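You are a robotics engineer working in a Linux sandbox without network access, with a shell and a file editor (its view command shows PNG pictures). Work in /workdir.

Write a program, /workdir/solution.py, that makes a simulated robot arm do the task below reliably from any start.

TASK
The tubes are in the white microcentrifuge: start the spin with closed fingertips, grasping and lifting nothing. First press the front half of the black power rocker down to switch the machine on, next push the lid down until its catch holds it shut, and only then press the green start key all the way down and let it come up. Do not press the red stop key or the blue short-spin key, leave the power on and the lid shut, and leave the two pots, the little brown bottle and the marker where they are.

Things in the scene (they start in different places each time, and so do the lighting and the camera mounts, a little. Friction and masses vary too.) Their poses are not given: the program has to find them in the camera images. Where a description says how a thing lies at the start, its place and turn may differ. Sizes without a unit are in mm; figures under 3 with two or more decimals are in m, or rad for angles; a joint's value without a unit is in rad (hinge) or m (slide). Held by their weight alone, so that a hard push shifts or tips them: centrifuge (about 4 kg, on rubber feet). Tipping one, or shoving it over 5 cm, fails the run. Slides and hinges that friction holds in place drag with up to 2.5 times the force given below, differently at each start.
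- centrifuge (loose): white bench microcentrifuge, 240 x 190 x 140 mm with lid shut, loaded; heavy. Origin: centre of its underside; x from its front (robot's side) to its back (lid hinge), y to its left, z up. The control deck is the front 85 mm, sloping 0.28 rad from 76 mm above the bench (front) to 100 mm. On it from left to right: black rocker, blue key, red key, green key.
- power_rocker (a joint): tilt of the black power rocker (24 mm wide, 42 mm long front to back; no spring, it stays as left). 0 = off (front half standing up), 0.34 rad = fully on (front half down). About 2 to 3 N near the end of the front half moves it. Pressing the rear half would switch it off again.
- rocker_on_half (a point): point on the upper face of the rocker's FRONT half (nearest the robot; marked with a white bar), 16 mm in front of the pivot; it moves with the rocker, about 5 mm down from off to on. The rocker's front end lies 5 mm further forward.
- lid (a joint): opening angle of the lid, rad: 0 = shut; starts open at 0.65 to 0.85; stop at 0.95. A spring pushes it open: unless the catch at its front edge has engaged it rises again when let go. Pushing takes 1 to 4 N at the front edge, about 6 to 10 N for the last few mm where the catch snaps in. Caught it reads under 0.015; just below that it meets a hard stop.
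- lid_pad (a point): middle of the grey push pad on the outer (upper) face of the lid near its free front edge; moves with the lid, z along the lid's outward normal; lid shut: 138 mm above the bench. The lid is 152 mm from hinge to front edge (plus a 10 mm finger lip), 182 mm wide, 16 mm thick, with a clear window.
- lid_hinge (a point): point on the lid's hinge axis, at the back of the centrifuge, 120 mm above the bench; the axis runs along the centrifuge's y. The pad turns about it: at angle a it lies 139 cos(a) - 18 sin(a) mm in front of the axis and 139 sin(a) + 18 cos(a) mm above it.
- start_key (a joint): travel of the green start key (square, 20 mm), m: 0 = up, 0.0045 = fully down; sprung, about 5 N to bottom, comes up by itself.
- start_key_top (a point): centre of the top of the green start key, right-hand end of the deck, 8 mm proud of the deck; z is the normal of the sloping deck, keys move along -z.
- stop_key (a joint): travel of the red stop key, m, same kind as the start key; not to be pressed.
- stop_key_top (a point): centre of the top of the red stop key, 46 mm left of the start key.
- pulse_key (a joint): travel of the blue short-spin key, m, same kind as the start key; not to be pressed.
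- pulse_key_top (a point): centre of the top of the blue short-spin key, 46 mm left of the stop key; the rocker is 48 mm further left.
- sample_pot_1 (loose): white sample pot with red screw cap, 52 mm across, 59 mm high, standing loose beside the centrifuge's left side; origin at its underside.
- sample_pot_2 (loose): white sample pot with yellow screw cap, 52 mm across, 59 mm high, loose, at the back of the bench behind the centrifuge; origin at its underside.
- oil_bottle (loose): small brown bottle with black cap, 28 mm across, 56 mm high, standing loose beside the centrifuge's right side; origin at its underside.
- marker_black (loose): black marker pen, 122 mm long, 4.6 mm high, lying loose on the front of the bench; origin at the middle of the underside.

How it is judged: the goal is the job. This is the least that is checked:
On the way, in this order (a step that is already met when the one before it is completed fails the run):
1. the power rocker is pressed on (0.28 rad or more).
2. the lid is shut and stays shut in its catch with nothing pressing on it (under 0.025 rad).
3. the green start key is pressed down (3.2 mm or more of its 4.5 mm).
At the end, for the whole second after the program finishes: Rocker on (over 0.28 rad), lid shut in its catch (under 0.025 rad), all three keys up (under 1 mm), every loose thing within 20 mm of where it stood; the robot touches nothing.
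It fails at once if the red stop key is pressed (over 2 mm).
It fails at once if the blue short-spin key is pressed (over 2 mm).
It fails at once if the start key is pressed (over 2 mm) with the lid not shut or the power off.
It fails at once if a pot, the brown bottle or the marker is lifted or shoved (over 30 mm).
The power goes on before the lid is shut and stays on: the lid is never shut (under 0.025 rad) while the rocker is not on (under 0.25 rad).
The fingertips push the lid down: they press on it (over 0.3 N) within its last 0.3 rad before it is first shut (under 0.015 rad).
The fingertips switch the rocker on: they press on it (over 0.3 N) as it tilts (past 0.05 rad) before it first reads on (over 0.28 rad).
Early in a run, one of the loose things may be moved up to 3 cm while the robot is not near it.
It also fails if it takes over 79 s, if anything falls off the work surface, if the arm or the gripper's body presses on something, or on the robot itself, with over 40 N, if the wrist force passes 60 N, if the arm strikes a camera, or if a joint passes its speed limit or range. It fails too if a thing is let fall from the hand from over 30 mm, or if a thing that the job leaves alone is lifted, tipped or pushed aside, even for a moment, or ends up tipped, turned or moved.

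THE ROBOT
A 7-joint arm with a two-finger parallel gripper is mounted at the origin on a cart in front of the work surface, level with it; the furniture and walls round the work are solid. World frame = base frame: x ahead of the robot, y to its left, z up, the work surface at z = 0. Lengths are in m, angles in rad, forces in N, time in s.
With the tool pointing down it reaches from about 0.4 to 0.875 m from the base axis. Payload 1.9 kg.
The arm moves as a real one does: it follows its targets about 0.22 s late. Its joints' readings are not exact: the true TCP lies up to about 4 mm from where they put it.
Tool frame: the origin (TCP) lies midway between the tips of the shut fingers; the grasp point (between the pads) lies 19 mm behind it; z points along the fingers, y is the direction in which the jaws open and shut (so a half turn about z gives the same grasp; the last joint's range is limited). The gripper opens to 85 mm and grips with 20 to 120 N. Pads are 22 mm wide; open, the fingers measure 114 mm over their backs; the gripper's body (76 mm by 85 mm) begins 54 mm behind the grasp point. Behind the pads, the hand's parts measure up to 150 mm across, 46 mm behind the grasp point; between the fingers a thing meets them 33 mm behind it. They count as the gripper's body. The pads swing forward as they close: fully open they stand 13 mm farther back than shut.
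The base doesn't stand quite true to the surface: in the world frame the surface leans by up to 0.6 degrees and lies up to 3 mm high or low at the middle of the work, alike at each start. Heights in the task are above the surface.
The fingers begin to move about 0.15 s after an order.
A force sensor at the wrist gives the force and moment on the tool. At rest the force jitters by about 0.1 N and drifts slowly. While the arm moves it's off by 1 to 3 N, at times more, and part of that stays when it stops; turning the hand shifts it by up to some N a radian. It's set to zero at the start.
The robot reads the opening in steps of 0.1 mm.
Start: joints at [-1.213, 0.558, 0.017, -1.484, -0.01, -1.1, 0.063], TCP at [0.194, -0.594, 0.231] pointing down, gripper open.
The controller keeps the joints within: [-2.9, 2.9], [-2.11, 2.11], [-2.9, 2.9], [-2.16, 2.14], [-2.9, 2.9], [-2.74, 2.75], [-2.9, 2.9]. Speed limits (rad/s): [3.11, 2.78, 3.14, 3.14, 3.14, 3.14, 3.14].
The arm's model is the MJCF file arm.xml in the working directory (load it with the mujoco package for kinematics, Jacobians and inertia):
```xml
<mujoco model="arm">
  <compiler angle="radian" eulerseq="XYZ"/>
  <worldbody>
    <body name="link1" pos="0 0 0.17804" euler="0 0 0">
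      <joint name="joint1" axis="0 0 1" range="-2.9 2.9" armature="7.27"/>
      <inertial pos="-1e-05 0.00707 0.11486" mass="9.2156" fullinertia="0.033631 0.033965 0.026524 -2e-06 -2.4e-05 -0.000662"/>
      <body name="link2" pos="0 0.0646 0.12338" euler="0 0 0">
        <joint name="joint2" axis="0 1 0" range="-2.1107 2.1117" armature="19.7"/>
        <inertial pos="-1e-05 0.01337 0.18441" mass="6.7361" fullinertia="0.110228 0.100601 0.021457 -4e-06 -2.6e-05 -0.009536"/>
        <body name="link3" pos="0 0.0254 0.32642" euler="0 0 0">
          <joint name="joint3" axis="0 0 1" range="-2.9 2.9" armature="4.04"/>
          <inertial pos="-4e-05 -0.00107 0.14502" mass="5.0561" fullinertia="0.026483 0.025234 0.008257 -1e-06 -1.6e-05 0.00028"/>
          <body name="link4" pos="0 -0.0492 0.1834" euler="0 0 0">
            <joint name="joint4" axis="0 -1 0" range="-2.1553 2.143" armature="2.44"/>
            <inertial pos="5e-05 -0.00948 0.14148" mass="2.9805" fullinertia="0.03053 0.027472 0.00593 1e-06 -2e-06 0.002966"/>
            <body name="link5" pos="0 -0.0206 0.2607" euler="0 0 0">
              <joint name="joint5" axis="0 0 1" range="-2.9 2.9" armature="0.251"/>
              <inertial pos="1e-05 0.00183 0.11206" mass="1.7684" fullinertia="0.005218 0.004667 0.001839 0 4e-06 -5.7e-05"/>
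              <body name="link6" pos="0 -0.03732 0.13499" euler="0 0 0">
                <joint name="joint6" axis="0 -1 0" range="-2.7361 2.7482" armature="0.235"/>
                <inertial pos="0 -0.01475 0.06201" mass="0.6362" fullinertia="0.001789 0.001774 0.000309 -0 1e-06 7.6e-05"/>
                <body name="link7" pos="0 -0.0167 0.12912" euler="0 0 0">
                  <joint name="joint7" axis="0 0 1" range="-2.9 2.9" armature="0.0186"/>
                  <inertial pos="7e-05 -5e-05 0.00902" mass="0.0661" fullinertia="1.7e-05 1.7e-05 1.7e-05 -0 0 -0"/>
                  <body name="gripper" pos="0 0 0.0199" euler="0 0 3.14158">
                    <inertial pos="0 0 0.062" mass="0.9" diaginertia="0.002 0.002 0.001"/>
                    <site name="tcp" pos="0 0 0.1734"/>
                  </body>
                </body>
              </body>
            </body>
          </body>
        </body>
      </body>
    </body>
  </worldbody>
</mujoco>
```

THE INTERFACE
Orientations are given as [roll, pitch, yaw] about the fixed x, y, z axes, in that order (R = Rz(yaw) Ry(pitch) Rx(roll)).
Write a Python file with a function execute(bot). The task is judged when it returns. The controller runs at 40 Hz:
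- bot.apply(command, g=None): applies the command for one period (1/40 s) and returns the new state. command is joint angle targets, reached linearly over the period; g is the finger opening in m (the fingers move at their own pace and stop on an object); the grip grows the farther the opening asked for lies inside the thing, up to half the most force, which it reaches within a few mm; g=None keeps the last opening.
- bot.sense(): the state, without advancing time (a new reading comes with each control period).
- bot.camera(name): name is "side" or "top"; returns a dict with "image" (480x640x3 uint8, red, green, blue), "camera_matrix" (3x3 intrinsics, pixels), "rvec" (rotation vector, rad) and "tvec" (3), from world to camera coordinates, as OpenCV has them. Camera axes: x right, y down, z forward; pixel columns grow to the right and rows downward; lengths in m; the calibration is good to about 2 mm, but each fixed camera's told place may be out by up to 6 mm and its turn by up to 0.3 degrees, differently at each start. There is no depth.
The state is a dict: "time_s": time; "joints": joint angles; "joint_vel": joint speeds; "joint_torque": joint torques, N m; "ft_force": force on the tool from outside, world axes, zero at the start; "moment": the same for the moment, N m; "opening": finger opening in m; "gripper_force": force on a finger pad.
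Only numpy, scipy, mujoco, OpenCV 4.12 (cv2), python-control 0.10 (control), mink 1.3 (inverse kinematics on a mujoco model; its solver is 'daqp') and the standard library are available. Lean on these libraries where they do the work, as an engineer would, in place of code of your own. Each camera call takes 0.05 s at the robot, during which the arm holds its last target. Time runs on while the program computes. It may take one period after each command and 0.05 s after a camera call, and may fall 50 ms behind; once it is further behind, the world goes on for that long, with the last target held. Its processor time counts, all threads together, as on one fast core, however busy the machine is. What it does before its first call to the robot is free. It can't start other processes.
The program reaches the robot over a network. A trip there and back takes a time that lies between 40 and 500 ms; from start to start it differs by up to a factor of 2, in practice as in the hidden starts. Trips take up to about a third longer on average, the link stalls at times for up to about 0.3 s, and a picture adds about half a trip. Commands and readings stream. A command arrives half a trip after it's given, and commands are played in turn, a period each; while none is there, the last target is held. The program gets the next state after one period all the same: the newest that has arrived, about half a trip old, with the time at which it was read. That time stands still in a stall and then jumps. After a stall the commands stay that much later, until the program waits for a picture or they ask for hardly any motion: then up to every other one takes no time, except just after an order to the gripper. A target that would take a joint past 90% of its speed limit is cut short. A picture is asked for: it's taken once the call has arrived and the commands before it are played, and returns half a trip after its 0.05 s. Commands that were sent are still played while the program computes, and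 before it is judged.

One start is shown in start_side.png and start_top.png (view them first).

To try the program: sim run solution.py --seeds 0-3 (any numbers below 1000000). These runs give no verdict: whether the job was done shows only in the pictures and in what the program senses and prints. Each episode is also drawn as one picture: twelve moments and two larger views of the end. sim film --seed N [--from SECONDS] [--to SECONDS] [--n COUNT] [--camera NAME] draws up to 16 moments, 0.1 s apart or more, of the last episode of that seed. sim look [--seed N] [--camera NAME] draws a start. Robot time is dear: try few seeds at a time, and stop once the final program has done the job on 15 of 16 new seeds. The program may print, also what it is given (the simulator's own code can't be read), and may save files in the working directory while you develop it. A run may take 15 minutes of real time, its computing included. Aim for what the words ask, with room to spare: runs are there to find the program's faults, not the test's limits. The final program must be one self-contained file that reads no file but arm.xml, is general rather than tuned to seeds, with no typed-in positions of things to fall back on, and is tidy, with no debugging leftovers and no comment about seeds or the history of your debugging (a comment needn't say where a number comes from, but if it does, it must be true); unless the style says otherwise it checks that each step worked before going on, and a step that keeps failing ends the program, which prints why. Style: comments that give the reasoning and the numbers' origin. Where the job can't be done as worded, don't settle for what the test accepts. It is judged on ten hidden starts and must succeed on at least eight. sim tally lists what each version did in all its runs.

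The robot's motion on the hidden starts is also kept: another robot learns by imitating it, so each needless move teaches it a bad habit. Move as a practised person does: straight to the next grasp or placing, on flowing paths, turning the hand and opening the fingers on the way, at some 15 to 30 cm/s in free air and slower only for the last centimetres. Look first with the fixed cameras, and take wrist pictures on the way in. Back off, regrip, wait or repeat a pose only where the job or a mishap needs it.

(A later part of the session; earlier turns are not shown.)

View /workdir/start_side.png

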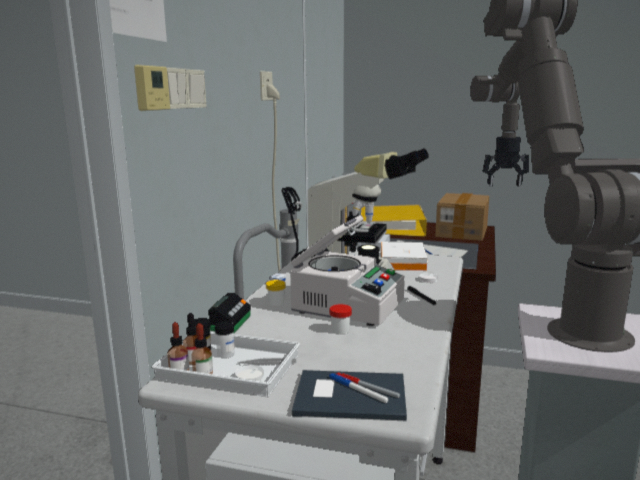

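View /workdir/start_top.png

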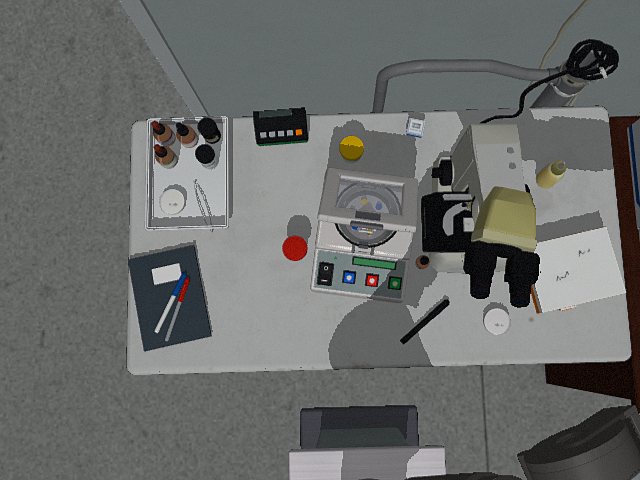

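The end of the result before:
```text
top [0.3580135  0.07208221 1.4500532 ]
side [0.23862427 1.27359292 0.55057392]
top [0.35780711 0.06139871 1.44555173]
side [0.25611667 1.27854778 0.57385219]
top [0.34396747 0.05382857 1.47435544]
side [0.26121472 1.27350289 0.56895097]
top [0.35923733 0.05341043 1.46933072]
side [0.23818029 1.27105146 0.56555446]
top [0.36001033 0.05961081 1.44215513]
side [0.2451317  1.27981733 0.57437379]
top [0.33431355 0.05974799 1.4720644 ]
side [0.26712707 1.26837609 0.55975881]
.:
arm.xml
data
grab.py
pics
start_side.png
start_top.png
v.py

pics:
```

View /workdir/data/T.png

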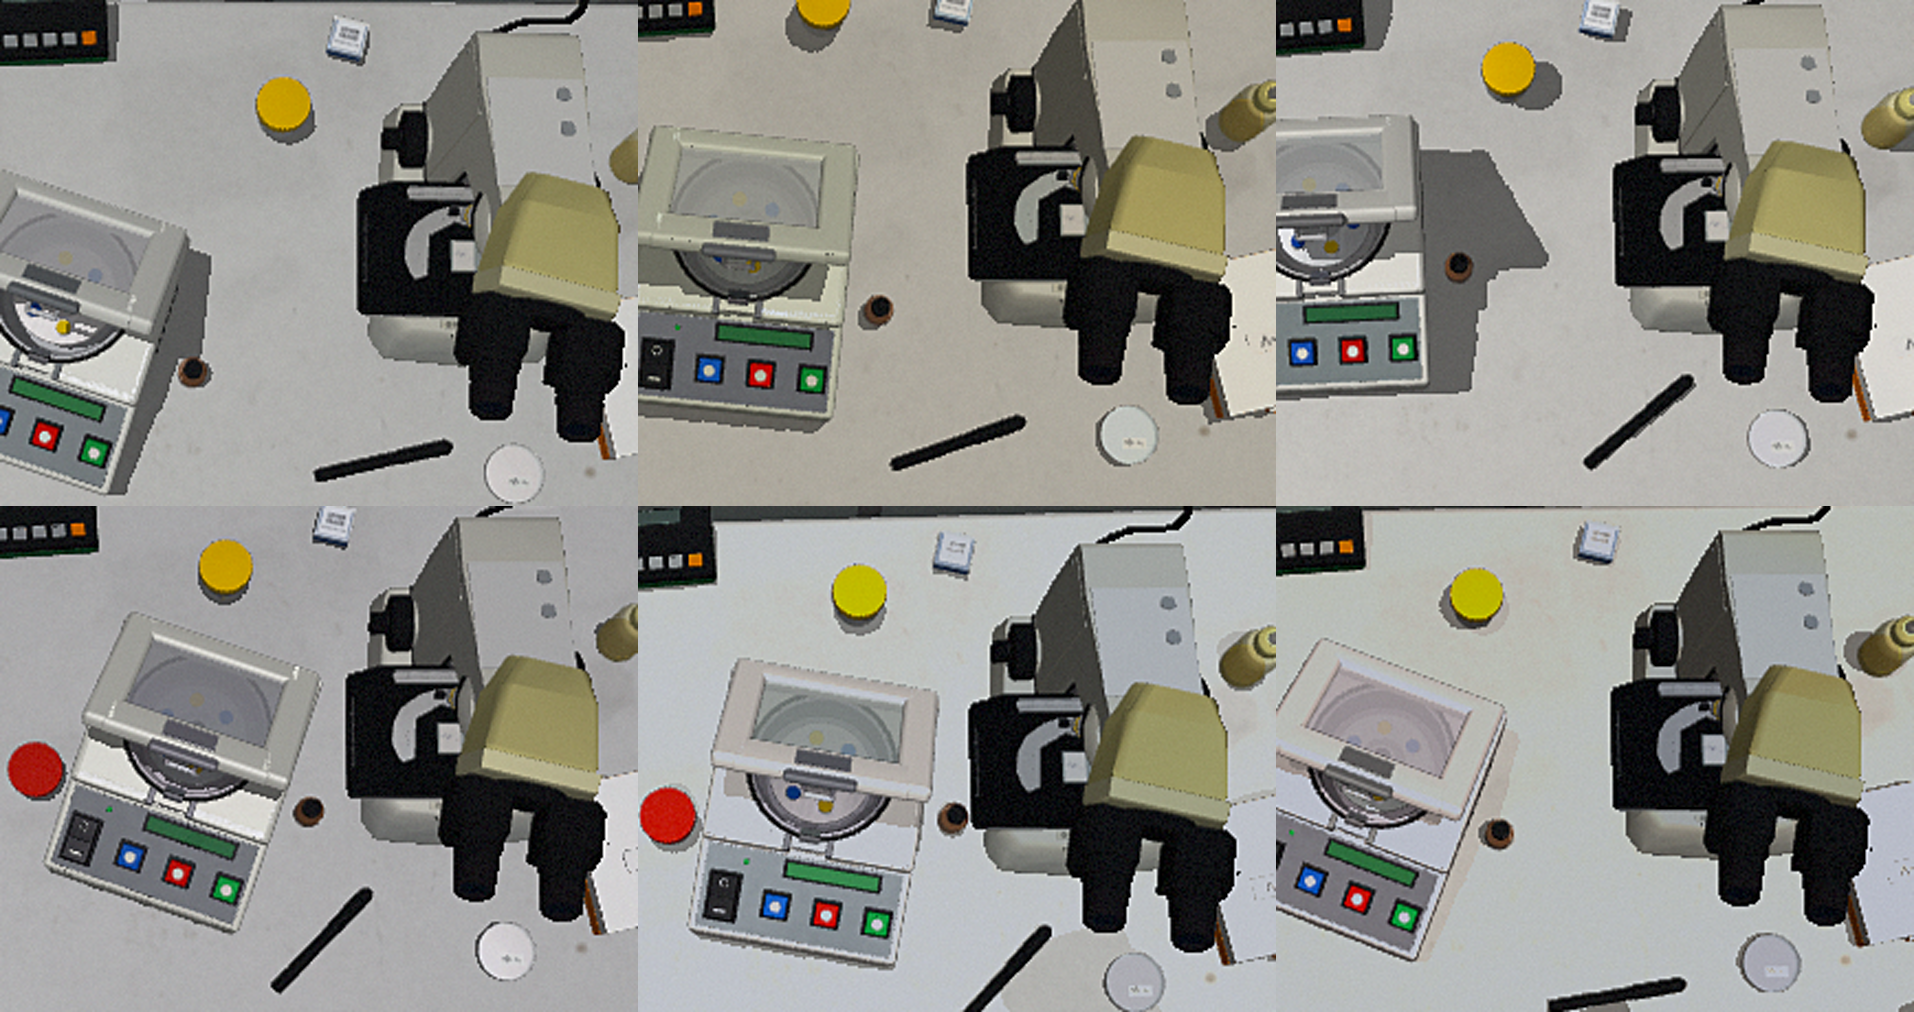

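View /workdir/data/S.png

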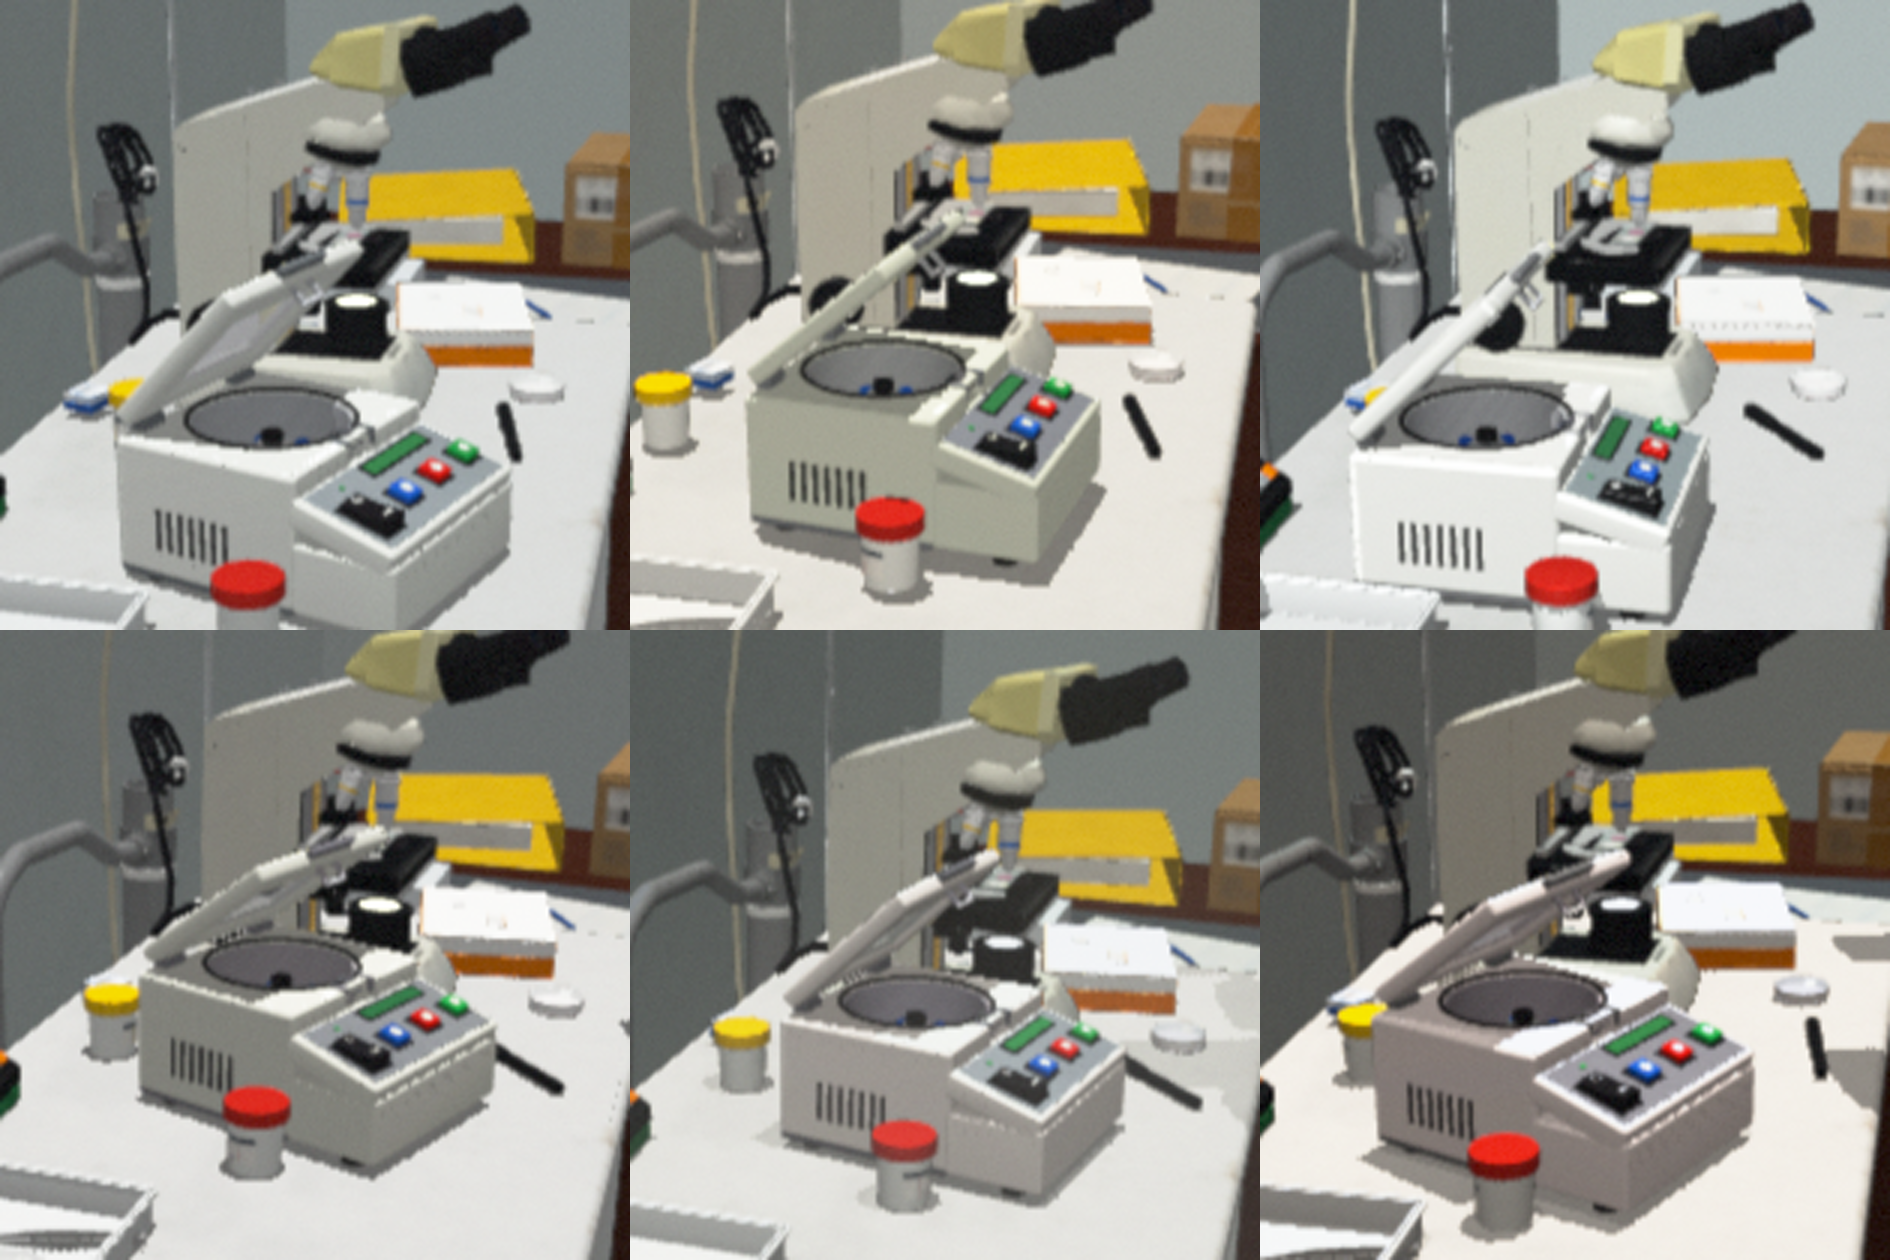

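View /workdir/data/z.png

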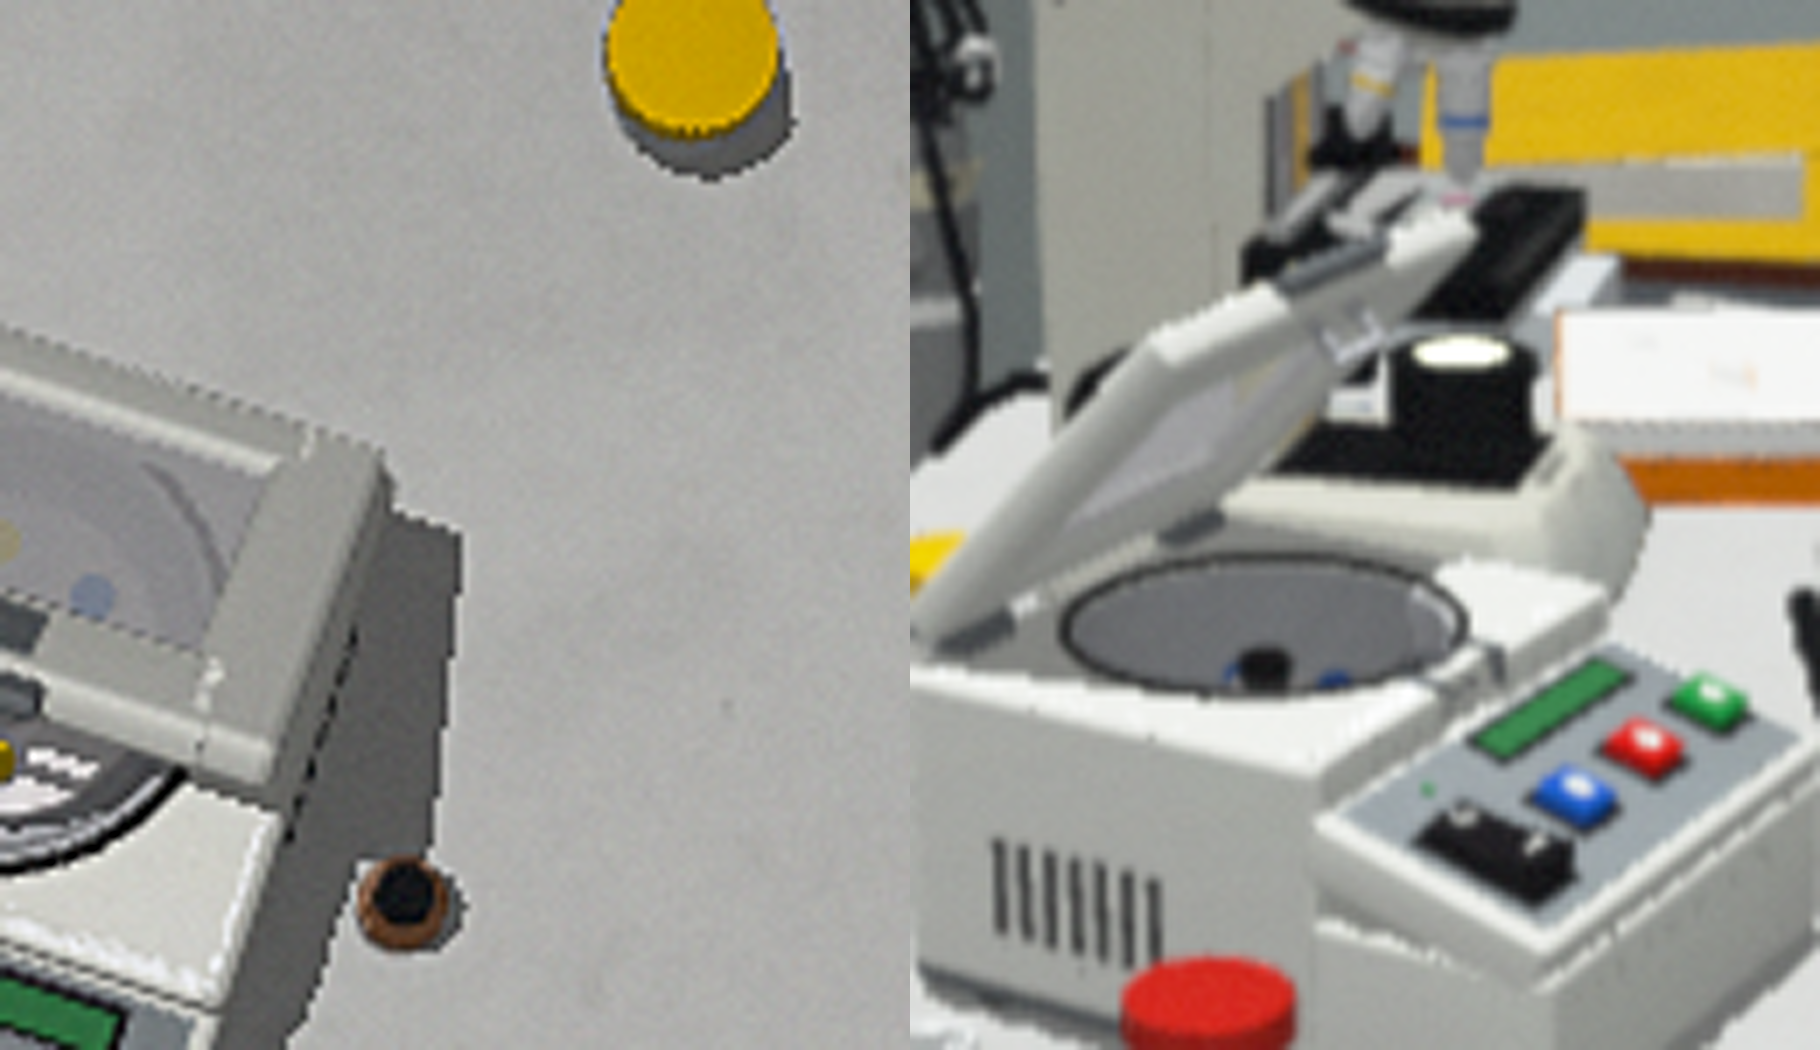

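```bash
cd /workdir; cat > v2.py <<'E'
import pickle,cv2,numpy as np,itertools
np.set_printoptions(precision=4,suppress=True,linewidth=160)
def ray(c,uv):
    R=cv2.Rodrigues(c['rvec'])[0];o=-R.T@c['tvec'];d=R.T@np.linalg.solve(c['camera_matrix'],[*uv,1]);return o,d/np.linalg.norm(d)
def atz(c,uv,z):
    o,d=ray(c,uv);return o+d*(z-o[2])/d[2]
def tri(a,ua,b,ub):
    o,d=ray(a,ua);p,e=ray(b,ub);s=np.linalg.lstsq(np.c_[d,-e],p-o,rcond=None)[0];return o+d*s[0],p+e*s[1]
def keys(c):
    im=c['image'].astype(float);out=[]
    for ch in(2,0,1):
        o=np.delete(im,ch,2).max(2);m=((im[...,ch]-o)>0.25*im[...,ch])&(im[...,ch]-o>20)
        n,l,st,ce=cv2.connectedComponentsWithStats(m.astype(np.uint8))
        out.append([ce[i] for i in range(1,n) if 12<st[i,4]<200])
    def cost(t):
        p=[atz(c,u,.092) for u in t];return abs(np.linalg.norm(p[0]-p[2])-.092)+np.linalg.norm(p[0]+p[2]-2*p[1])
    return min(itertools.product(*out),key=cost)
if __name__=='__main__':
  Z=[]
  for i in range(6):
    d=pickle.load(open(f'data/s{i}.pkl','rb'));t,s=d['top'],d['side']
    a,b=keys(t),keys(s)
    for u,v in zip(a,b):print(i,atz(t,u,.092),atz(s,v,.092),*tri(t,u,s,v))
    u=a[1].astype(int);v=b[1].astype(int)
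    if i in(1,2):Z.append(np.hstack([cv2.resize(t['image'][u[1]-75:u[1]+20,u[0]-70:u[0]+50,::-1],None,fx=7,fy=7,interpolation=cv2.INTER_CUBIC),cv2.resize(s['image'][v[1]-20:v[1]+37,v[0]-45:v[0]+30,::-1],(875,665),interpolation=cv2.INTER_CUBIC)]))
  cv2.imwrite('data/z.png',np.vstack(Z))
  d=pickle.load(open(f'data/s0.pkl','rb'));t,s=d['top'],d['side']
  for u,v in[((492,410),(520,25)),((578,432),(525,15)),((478,290),(398,90)),((500,295),(390,25)),((360,312),(385,275))]:
    print(*tri(t,(270+u[0]/2.2,120+u[1]/2.2),s,(240+v[0]/3,140+v[1]/3)))
E
python3 v2.py; time sim look --seed 10 --camera top; sim look --seed 10; sim look --seed 10 --camera foo; sim film --seed 0; ls . pics
```

View /workdir/data/z.png

```text
0 [0.4467 0.2    0.092 ] [0.438  0.2223 0.092 ] [0.4473 0.2009 0.0827] [0.4422 0.2001 0.0823]
0 [0.4322 0.1559 0.092 ] [0.4247 0.1784 0.092 ] [0.4327 0.1565 0.0829] [0.4285 0.1559 0.0826]
0 [0.4183 0.1125 0.092 ] [0.4106 0.1379 0.092 ] [0.4188 0.1129 0.0818] [0.4145 0.1123 0.0816]
1 [0.4584 0.1187 0.092 ] [0.4614 0.1121 0.092 ] [0.4582 0.1185 0.0946] [0.4602 0.1188 0.0948]
1 [0.4529 0.0731 0.092 ] [0.4564 0.0648 0.092 ] [0.4527 0.0731 0.0952] [0.455  0.0734 0.0954]
1 [0.448  0.0275 0.092 ] [0.4502 0.0224 0.092 ] [0.4479 0.0276 0.0939] [0.4494 0.0278 0.094 ]
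2 [0.492  0.1678 0.092 ] [0.4899 0.1871 0.092 ] [0.4929 0.1685 0.0838] [0.4938 0.1686 0.0839]
2 [0.4927 0.1215 0.092 ] [0.4912 0.1424 0.092 ] [0.4936 0.1219 0.0833] [0.4953 0.1221 0.0835]
2 [0.4933 0.0749 0.092 ] [0.4923 0.0989 0.092 ] [0.4943 0.075  0.0822] [0.4969 0.0754 0.0825]
3 [0.4878 0.0702 0.092 ] [0.4899 0.0637 0.092 ] [0.4875 0.0702 0.0945] [0.4885 0.0704 0.0946]
3 [0.4726 0.0269 0.092 ] [0.4743 0.0185 0.092 ] [0.4723 0.027  0.0952] [0.4727 0.0271 0.0952]
3 [ 0.4571 -0.0168  0.092 ] [ 0.4581 -0.0235  0.092 ] [ 0.4569 -0.0167  0.0945] [ 0.4569 -0.0167  0.0945]
4 [0.4682 0.0572 0.092 ] [0.4736 0.0715 0.092 ] [0.4686 0.0571 0.0861] [0.4761 0.0583 0.0867]
4 [0.459  0.0122 0.092 ] [0.4651 0.0261 0.092 ] [0.4594 0.012  0.0865] [0.4674 0.0132 0.087 ]
4 [ 0.4492 -0.0324  0.092 ] [ 0.4561 -0.0171  0.092 ] [ 0.4496 -0.0328  0.0861] [ 0.4585 -0.0315  0.0866]
5 [0.4775 0.1548 0.092 ] [0.4786 0.1573 0.092 ] [0.4776 0.1549 0.0909] [0.479  0.1551 0.0911]
5 [0.4601 0.1125 0.092 ] [0.4612 0.115  0.092 ] [0.4602 0.1126 0.0909] [0.4615 0.1127 0.0911]
5 [0.4424 0.0704 0.092 ] [0.4439 0.075  0.092 ] [0.4426 0.0704 0.0901] [0.4445 0.0706 0.0903]
[ 0.4353 -0.1783  0.3724] [ 0.4124 -0.1809  0.3713]
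[ 0.4199 -0.2383  0.3735] [ 0.415  -0.2388  0.3733]
[ 0.5307 -0.1855  0.311 ] [ 0.5227 -0.1869  0.3102]
[ 0.5184 -0.1884  0.3678] [ 0.5302 -0.1863  0.369 ]
[ 0.535  -0.1184  0.1543] [ 0.5212 -0.1208  0.1528]
picture: /workdir/pics/look_1.png
picture: /workdir/pics/look_2.png
picture: /workdir/pics/part_0_0.png
.:
arm.xml
data
grab.py
pics
start_side.png
start_top.png
v.py
v2.py

pics:
look_1.png
look_2.png
part_0_0.png

real	0m2.436s
user	0m0.022s
sys	0m0.004s
refused: cameras: side, top
```

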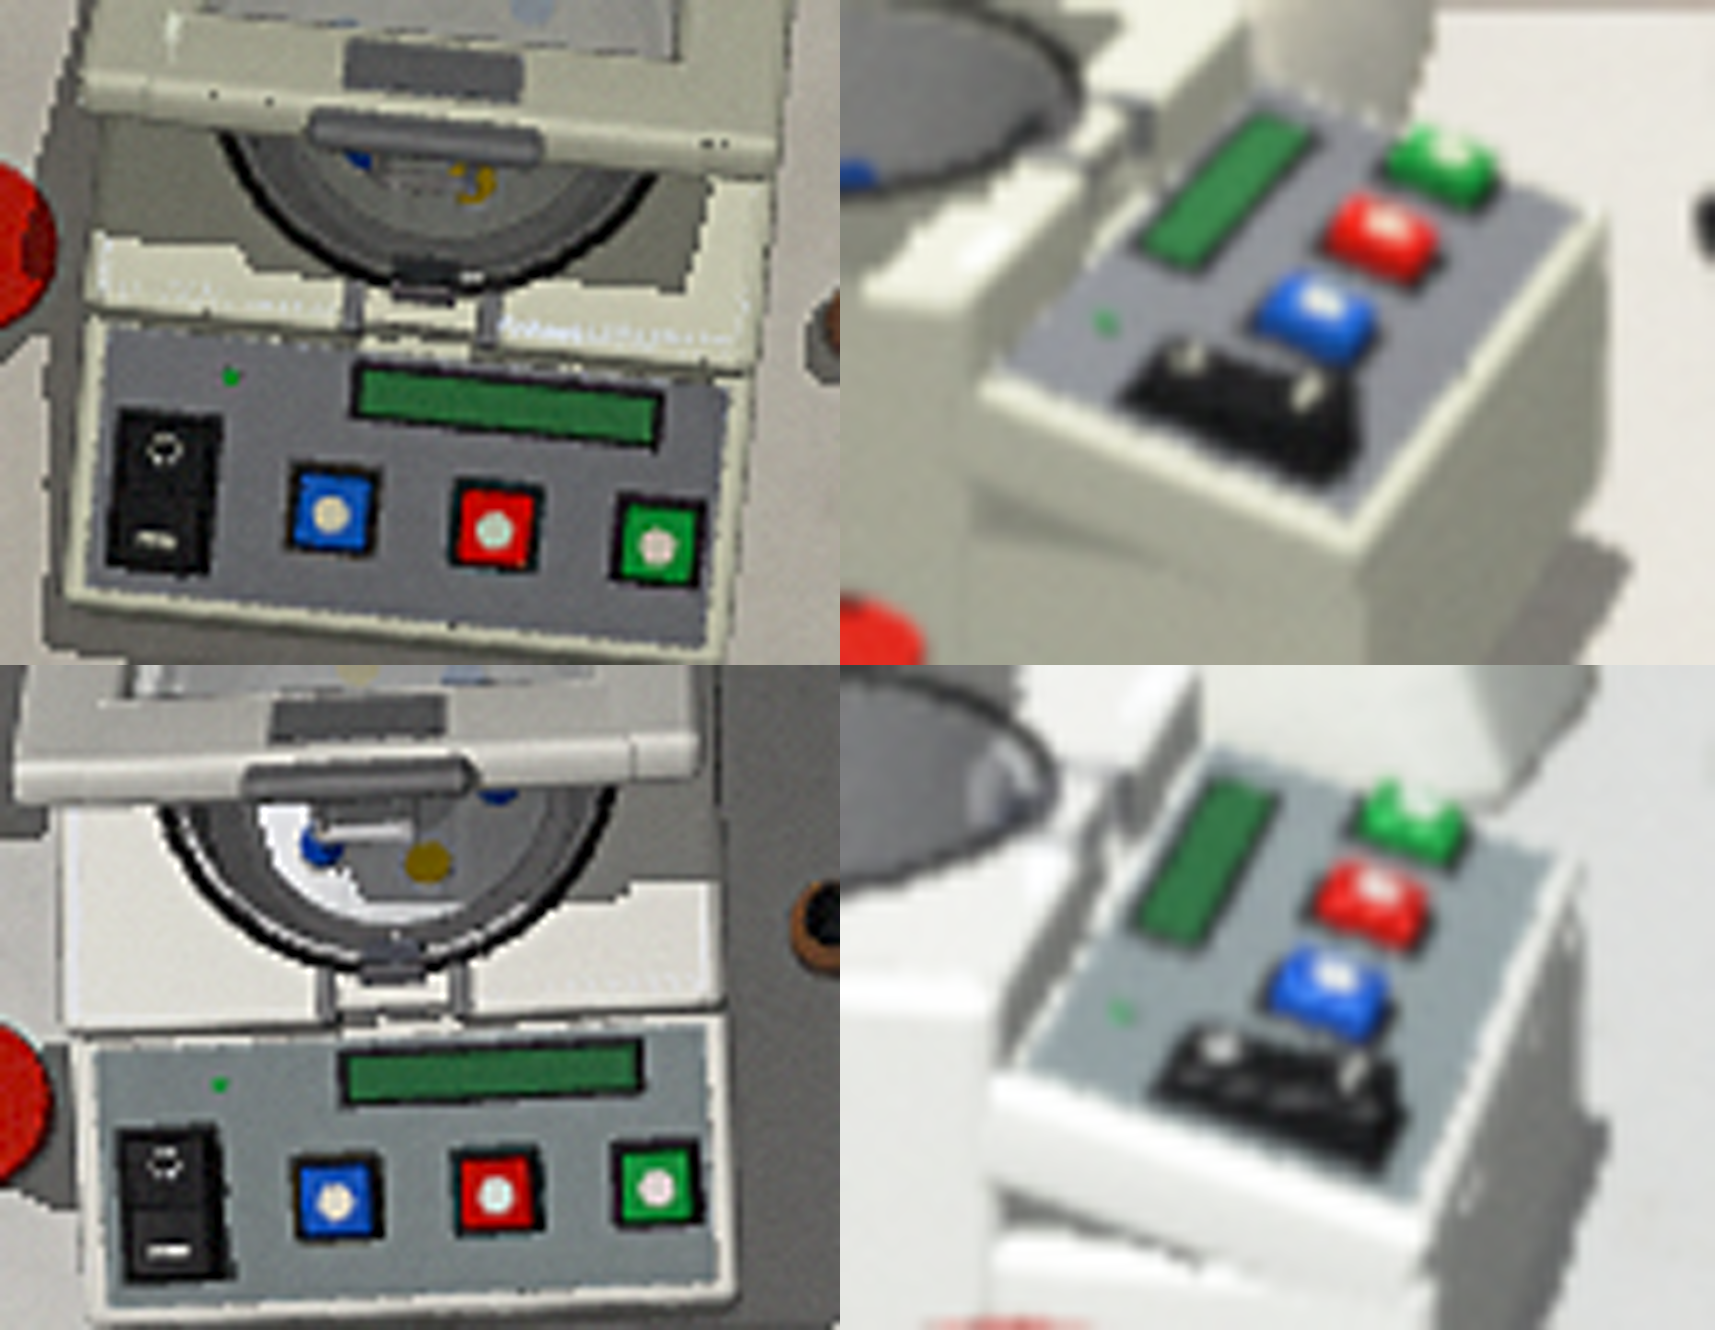

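```bash
cd /workdir; cat > v3.py <<'E'
from v2 import *
acc=[[],[],[]]
for i in range(6):
    d=pickle.load(open(f'data/s{i}.pkl','rb'));t=d['top']
    p=np.array([atz(t,u,.093) for u in keys(t)]);ey=p[0]-p[2];ey/=np.linalg.norm(ey);ex=np.cross(ey,[0,0,1]);o=p.mean(0)
    X,Y=np.meshgrid(.24-np.arange(1200)*.00025,.14-np.arange(920)*.00025,indexing='ij')
    for k,Z in enumerate((np.minimum(.093+X*.2876,.1),X*0+.12)):
        P=o+X[...,None]*ex+Y[...,None]*ey;P[...,2]=Z
        R=cv2.Rodrigues(t['rvec'])[0];uv=(P@R.T+t['tvec'])@t['camera_matrix'].T;uv=(uv[...,:2]/uv[...,2:]).astype('f4')
        acc[k].append(cv2.remap(t['image'],uv,None,cv2.INTER_CUBIC))
    # eyepiece outline at z=.375
    m=(t['image'].max(2)<45).astype('u1');n,l,st,ce=cv2.connectedComponentsWithStats(m);j=max((j for j in range(1,n) if 400<ce[j,0]<560 and 200<ce[j,1]<320),key=lambda j:st[j,4])
    q=np.array([atz(t,u[::-1],.375) for u in np.argwhere(l==j)]);r=np.hypot(q[:,0],q[:,1]);print(q[r.argmin()],r.min(),q[q[:,0].argmin()])
O=[]
for a in acc[:2]:
    im=np.mean(a,0).astype('u1')[...,::-1].copy()
    for x in range(-50,240,10):
        r=int((240-x)*4);cv2.line(im,(0,r),(919,r),(0,255,255) if x%50==0 else (120,160,160),1);cv2.putText(im,str(x),(0,r),0,.45,(0,0,255))
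    for y in range(-80,140,20):cv2.putText(im,'|%d'%y,((140-y)*4,1190),0,.45,(0,0,255))
    O.append(im)
cv2.imwrite('data/z.png',np.hstack(O))
E
python3 v3.py; mkdir -p looks; for s in $(seq 100 129); do for c in top side; do f=$(sim look --seed $s --camera $c | cut -d' ' -f2); mv $f looks/${c}_$s.png; done; done
python3 -c "
import cv2,numpy as np
L=[cv2.imread(f'looks/top_{s}.png')[130:380,190:510] for s in range(100,130)]
cv2.imwrite('data/T.png',np.vstack([np.hstack(L[i:i+6]) for i in range(0,30,6)]))"
```

View /workdir/data/z.png

View /workdir/data/T.png

```text
[ 0.4295 -0.1687  0.375 ] 0.4614440472451324 [ 0.4142 -0.2302  0.375 ]
[ 0.4225 -0.1633  0.375 ] 0.45297105142725297 [ 0.4072 -0.237   0.375 ]
[ 0.4316 -0.1669  0.375 ] 0.46274640259427435 [ 0.415  -0.2452  0.375 ]
[ 0.4283 -0.1724  0.375 ] 0.4616569561626851 [ 0.4115 -0.249   0.375 ]
[ 0.4204 -0.1671  0.375 ] 0.45243230862443684 [ 0.4043 -0.24    0.375 ]
[ 0.4244 -0.1692  0.375 ] 0.4569103020420516 [ 0.4087 -0.2414  0.375 ]
```

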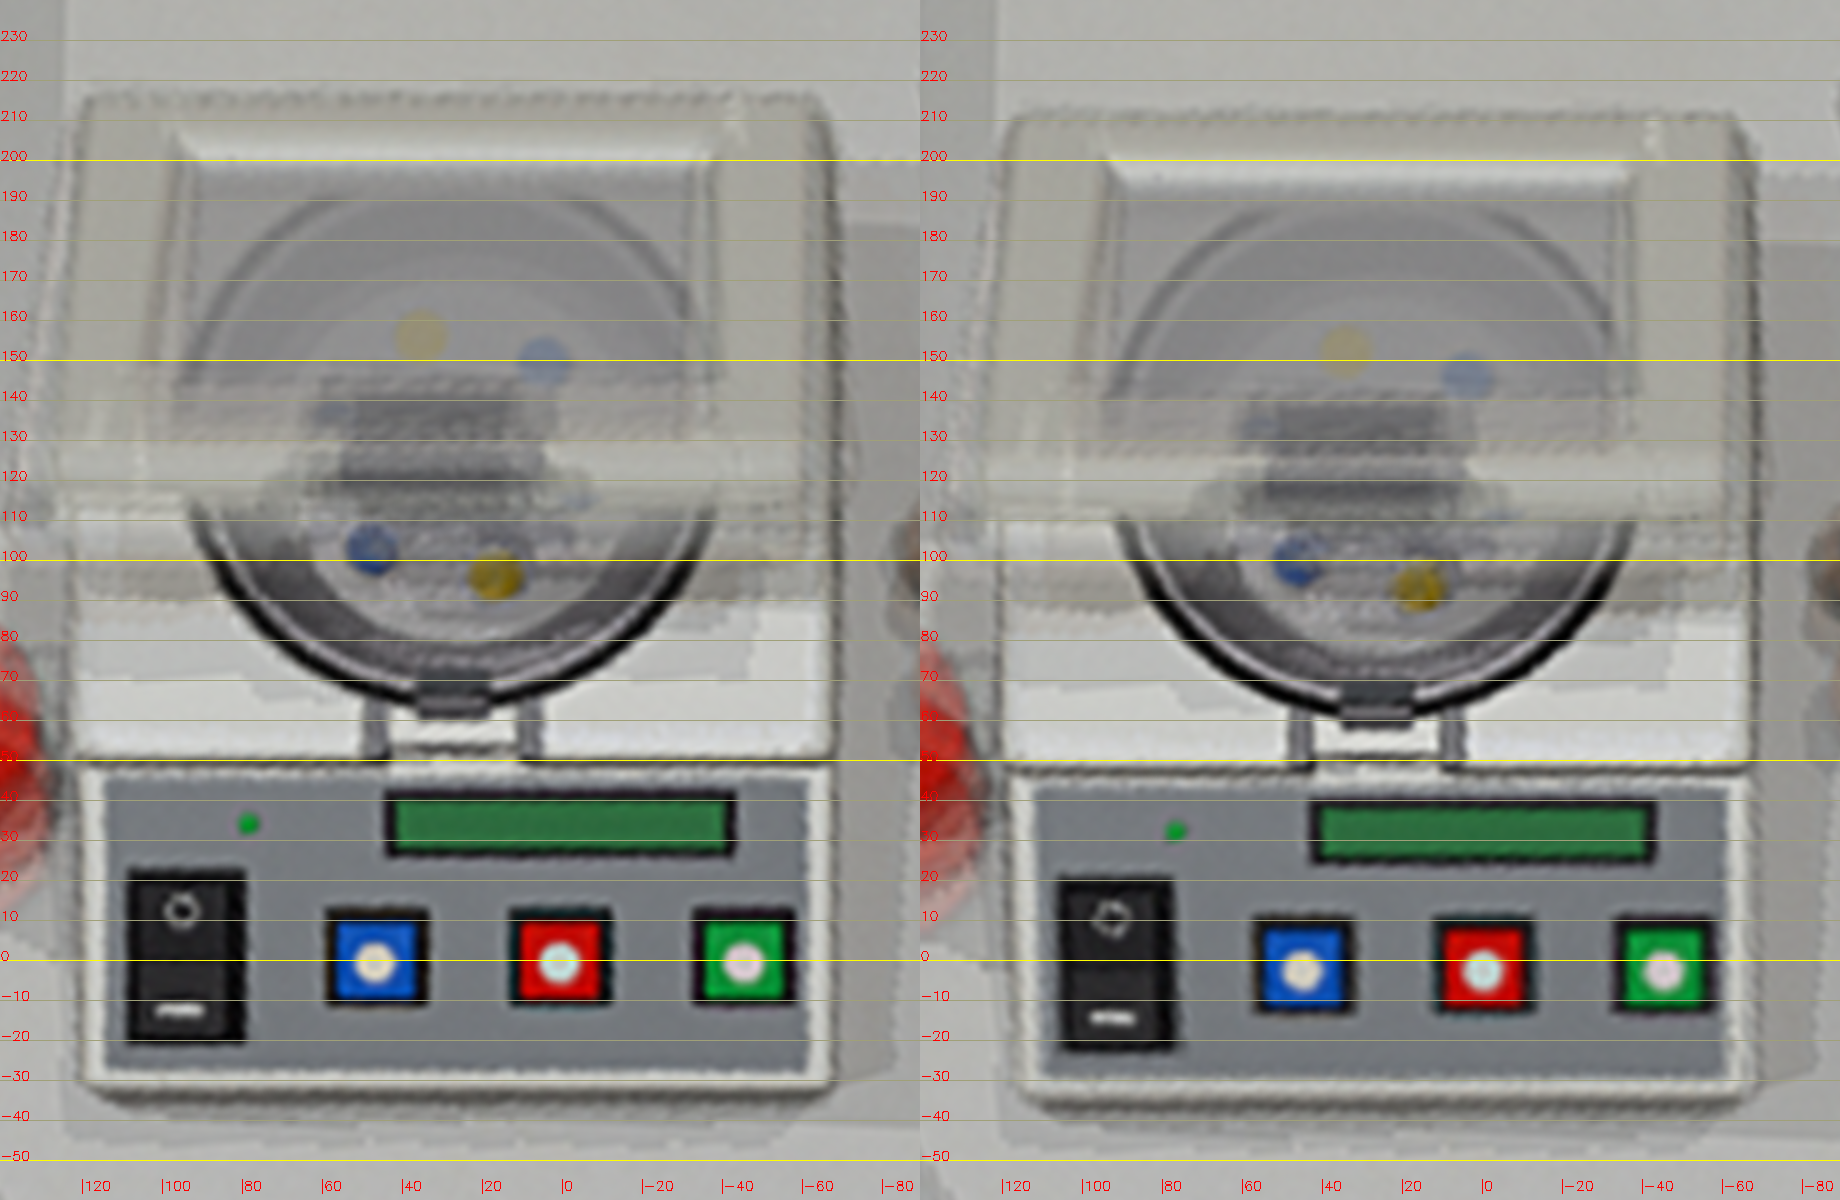

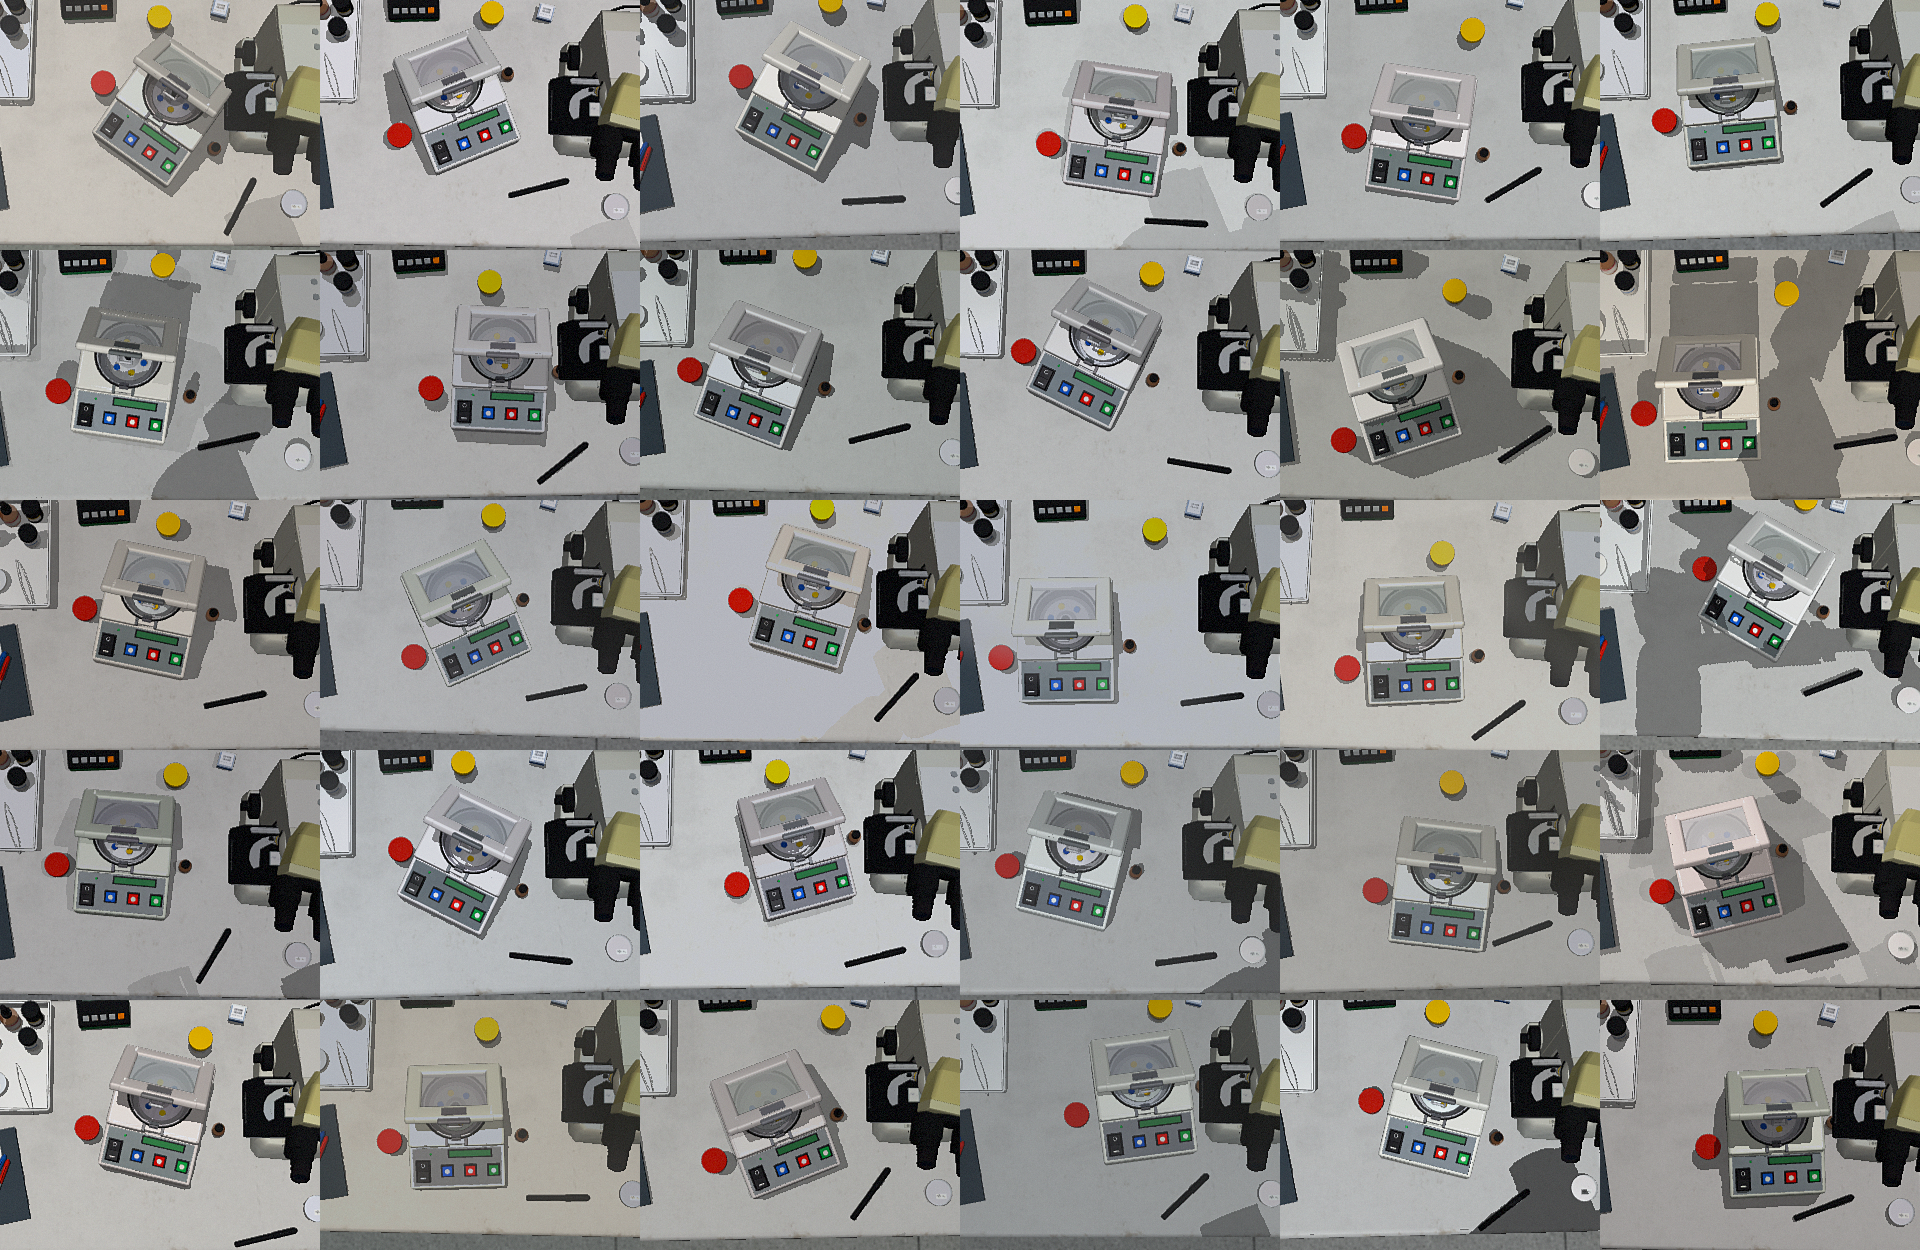

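```bash
cd /workdir; cat > exp.py <<'E'
import pickle,itertools,cv2,mink,mujoco,numpy as np
from scipy.interpolate import CubicSpline
from scipy.spatial.transform import Rotation as Rot
DT=.025
def ray(c,uv):
    R=cv2.Rodrigues(c['rvec'])[0];o=-R.T@c['tvec'];d=R.T@np.linalg.solve(c['camera_matrix'],[*uv,1]);return o,d/np.linalg.norm(d)
def atz(c,uv,z):
    o,d=ray(c,uv);return o+d*(z-o[2])/d[2]
def keys(c):
    im=c['image'].astype('i2');out=[]
    for ch in(2,0,1):
        o=np.maximum(im[...,ch-1],im[...,ch-2]);m=((im[...,ch]-o)*4>im[...,ch])&(im[...,ch]-o>20)
        n,l,st,ce=cv2.connectedComponentsWithStats(m.astype(np.uint8))
        out.append([atz(c,ce[i],.094) for i in range(1,n) if 12<st[i,4]<200])
    return np.array(min(itertools.product(*out),key=lambda p:abs(np.linalg.norm(p[0]-p[2])-.092)+np.linalg.norm(p[0]+p[2]-2*p[1])))
class Arm:
    def __init__(s,bot):
        s.m=mujoco.MjModel.from_xml_path('arm.xml');s.c=mink.Configuration(s.m);s.k=mink.Configuration(s.m)
        s.t=mink.FrameTask('tcp','site',100.,1.);s.po=mink.PostureTask(s.m,[0,0,.3,0,0,0,0]);s.po.set_target(np.zeros(7))
        s.lim=[mink.ConfigurationLimit(s.m,gain=.3,min_distance_from_limits=.035)]
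        s.bot=bot;s.s=bot.sense();s.c.update(s.s['joints']);T=s.c.get_transform_frame_to_world('tcp','site');s.p=T.translation();R=T.rotation().as_matrix();s.yaw=np.arctan2(R[1,0],R[0,0]);s.log=[];s.tag=0
    def step(s,p,yaw):
        s.p=p;s.yaw=yaw
        s.t.set_target(mink.SE3.from_rotation_and_translation(mink.SO3.from_rpy_radians(np.pi,0,yaw),p))
        for _ in range(2):s.c.integrate_inplace(mink.solve_ik(s.c,[s.t,s.po],DT,'daqp',1e-4,limits=s.lim),DT)
        s.s=s.bot.apply(s.c.q.copy(),0.);s.k.update(s.s['joints']);s.x=s.k.get_transform_frame_to_world('tcp','site').translation();s.f=s.s['ft_force']
        s.log.append(np.r_[s.tag,s.s['time_s'],p,s.x,s.f,s.s['moment'],s.c.q,s.s['joints']])
    def move(s,pts,v,yaw=None):
        P=np.array([s.p,*pts]);u=np.r_[0,np.cumsum(np.linalg.norm(np.diff(P,axis=0),axis=1))];sp=CubicSpline(u,P,bc_type='natural');n=int((u[-1]/v+.4)/DT);y0=s.yaw;yaw=y0 if yaw is None else yaw
        for i in range(1,n+1):
            w=.5-.5*np.cos(np.pi*i/n);s.step(sp(w*u[-1]),y0+(yaw-y0)*w)
    def hold(s,t):
        for _ in range(int(t/DT)):s.step(s.p,s.yaw)
    def creep(s,d,L,F,v=.004):
        s.hold(.7);f0=s.f.copy()
        for _ in range(int(L/v/DT)):
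            s.step(s.p+d*v*DT,s.yaw)
            if np.linalg.norm(s.f-f0)>F:break
        s.hold(1.)
def execute(bot):
    a=Arm(bot);pics=[]
    def snap():pics.append((bot.camera('top'),bot.camera('side'),bot.sense()))
    snap();k=keys(pics[0][0]);o=k.mean(0);e=k[0]-k[2];psi=np.arctan2(-e[0],e[1]);R=Rot.from_euler('z',psi).as_matrix();W=lambda x,y,z:R@[x,y,z]+[o[0],o[1],0]
    yaw=psi+np.pi*np.round((a.yaw+1.2-psi)/np.pi);print(a.yaw,yaw,o,psi)
    pol=lambda r,b,z:np.array([r*np.cos(b),r*np.sin(b),z]);dn=np.array([0,0,-1.])
    a.move([pol(.345,-.45,.30),W(-.024,.094,.17)],.22,yaw);snap()
    a.tag=1;a.move([W(-.024,.094,.106)],.1);a.creep(dn,.03,10);snap()
    def lid(t):return W(.203-.143*np.cos(t)+.018*np.sin(t)+.008,.026,.12+.143*np.sin(t)+.018*np.cos(t))
    a.tag=2;a.move([W(-.015,.085,.2),W(.06,.05,.28),lid(.95)+[0,0,.02]],.2)
    a.tag=3;a.move([lid(t) for t in np.linspace(.9,.1,9)],.07);a.creep(dn,.025,16);snap()
    a.tag=4;a.move([a.p+[0,0,.015]],.015);a.move([W(.03,-.02,.16),W(-.009,-.046,.13),W(-.009,-.046,.106)],.1);snap()
    a.tag=5;a.creep(dn,.03,10);snap();a.tag=6;a.move([a.p+[0,0,.05]],.1);a.hold(.5);snap()
    pickle.dump(dict(log=np.array(a.log),pics=pics,o=o,psi=psi),open('data/e_%d.pkl'%(pics[0][0]['tvec'][0]*1e7),'wb'))
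E
sim run exp.py --seeds 0-1 --film; ls pics data
```

```text
seed 0: ran (37.56 s)
  peaks (forces smoothed over 0.04 s; joint_speed as a share of its limit): {'wrist_N': 51.82, 'joint_speed': 0.28}
  printed:
    -1.2560037893911262 -0.3140212203882309 [0.43230253 0.15602716 0.094     ] -0.3140212203882309
seed 1: ran (36.95 s)
  peaks (forces smoothed over 0.04 s; joint_speed as a share of its limit): {'wrist_N': 29.27, 'joint_speed': 0.27}
  printed:
    -1.2559722870631609 -0.1139892074230266 [0.4529669 0.0730696 0.094    ] -0.1139892074230266
seed 0 drawn, picture: /workdir/pics/film_8_0.png
seed 1 drawn, picture: /workdir/pics/film_8_1.png
2 run
data:
S.png
T.png
e_651884.pkl
e_701006.pkl
s0.pkl
s1.pkl
s2.pkl
s3.pkl
s4.pkl
s5.pkl
z.png

pics:
film_8_0.png
film_8_1.png
look_1.png
look_2.png
part_0_0.png
```

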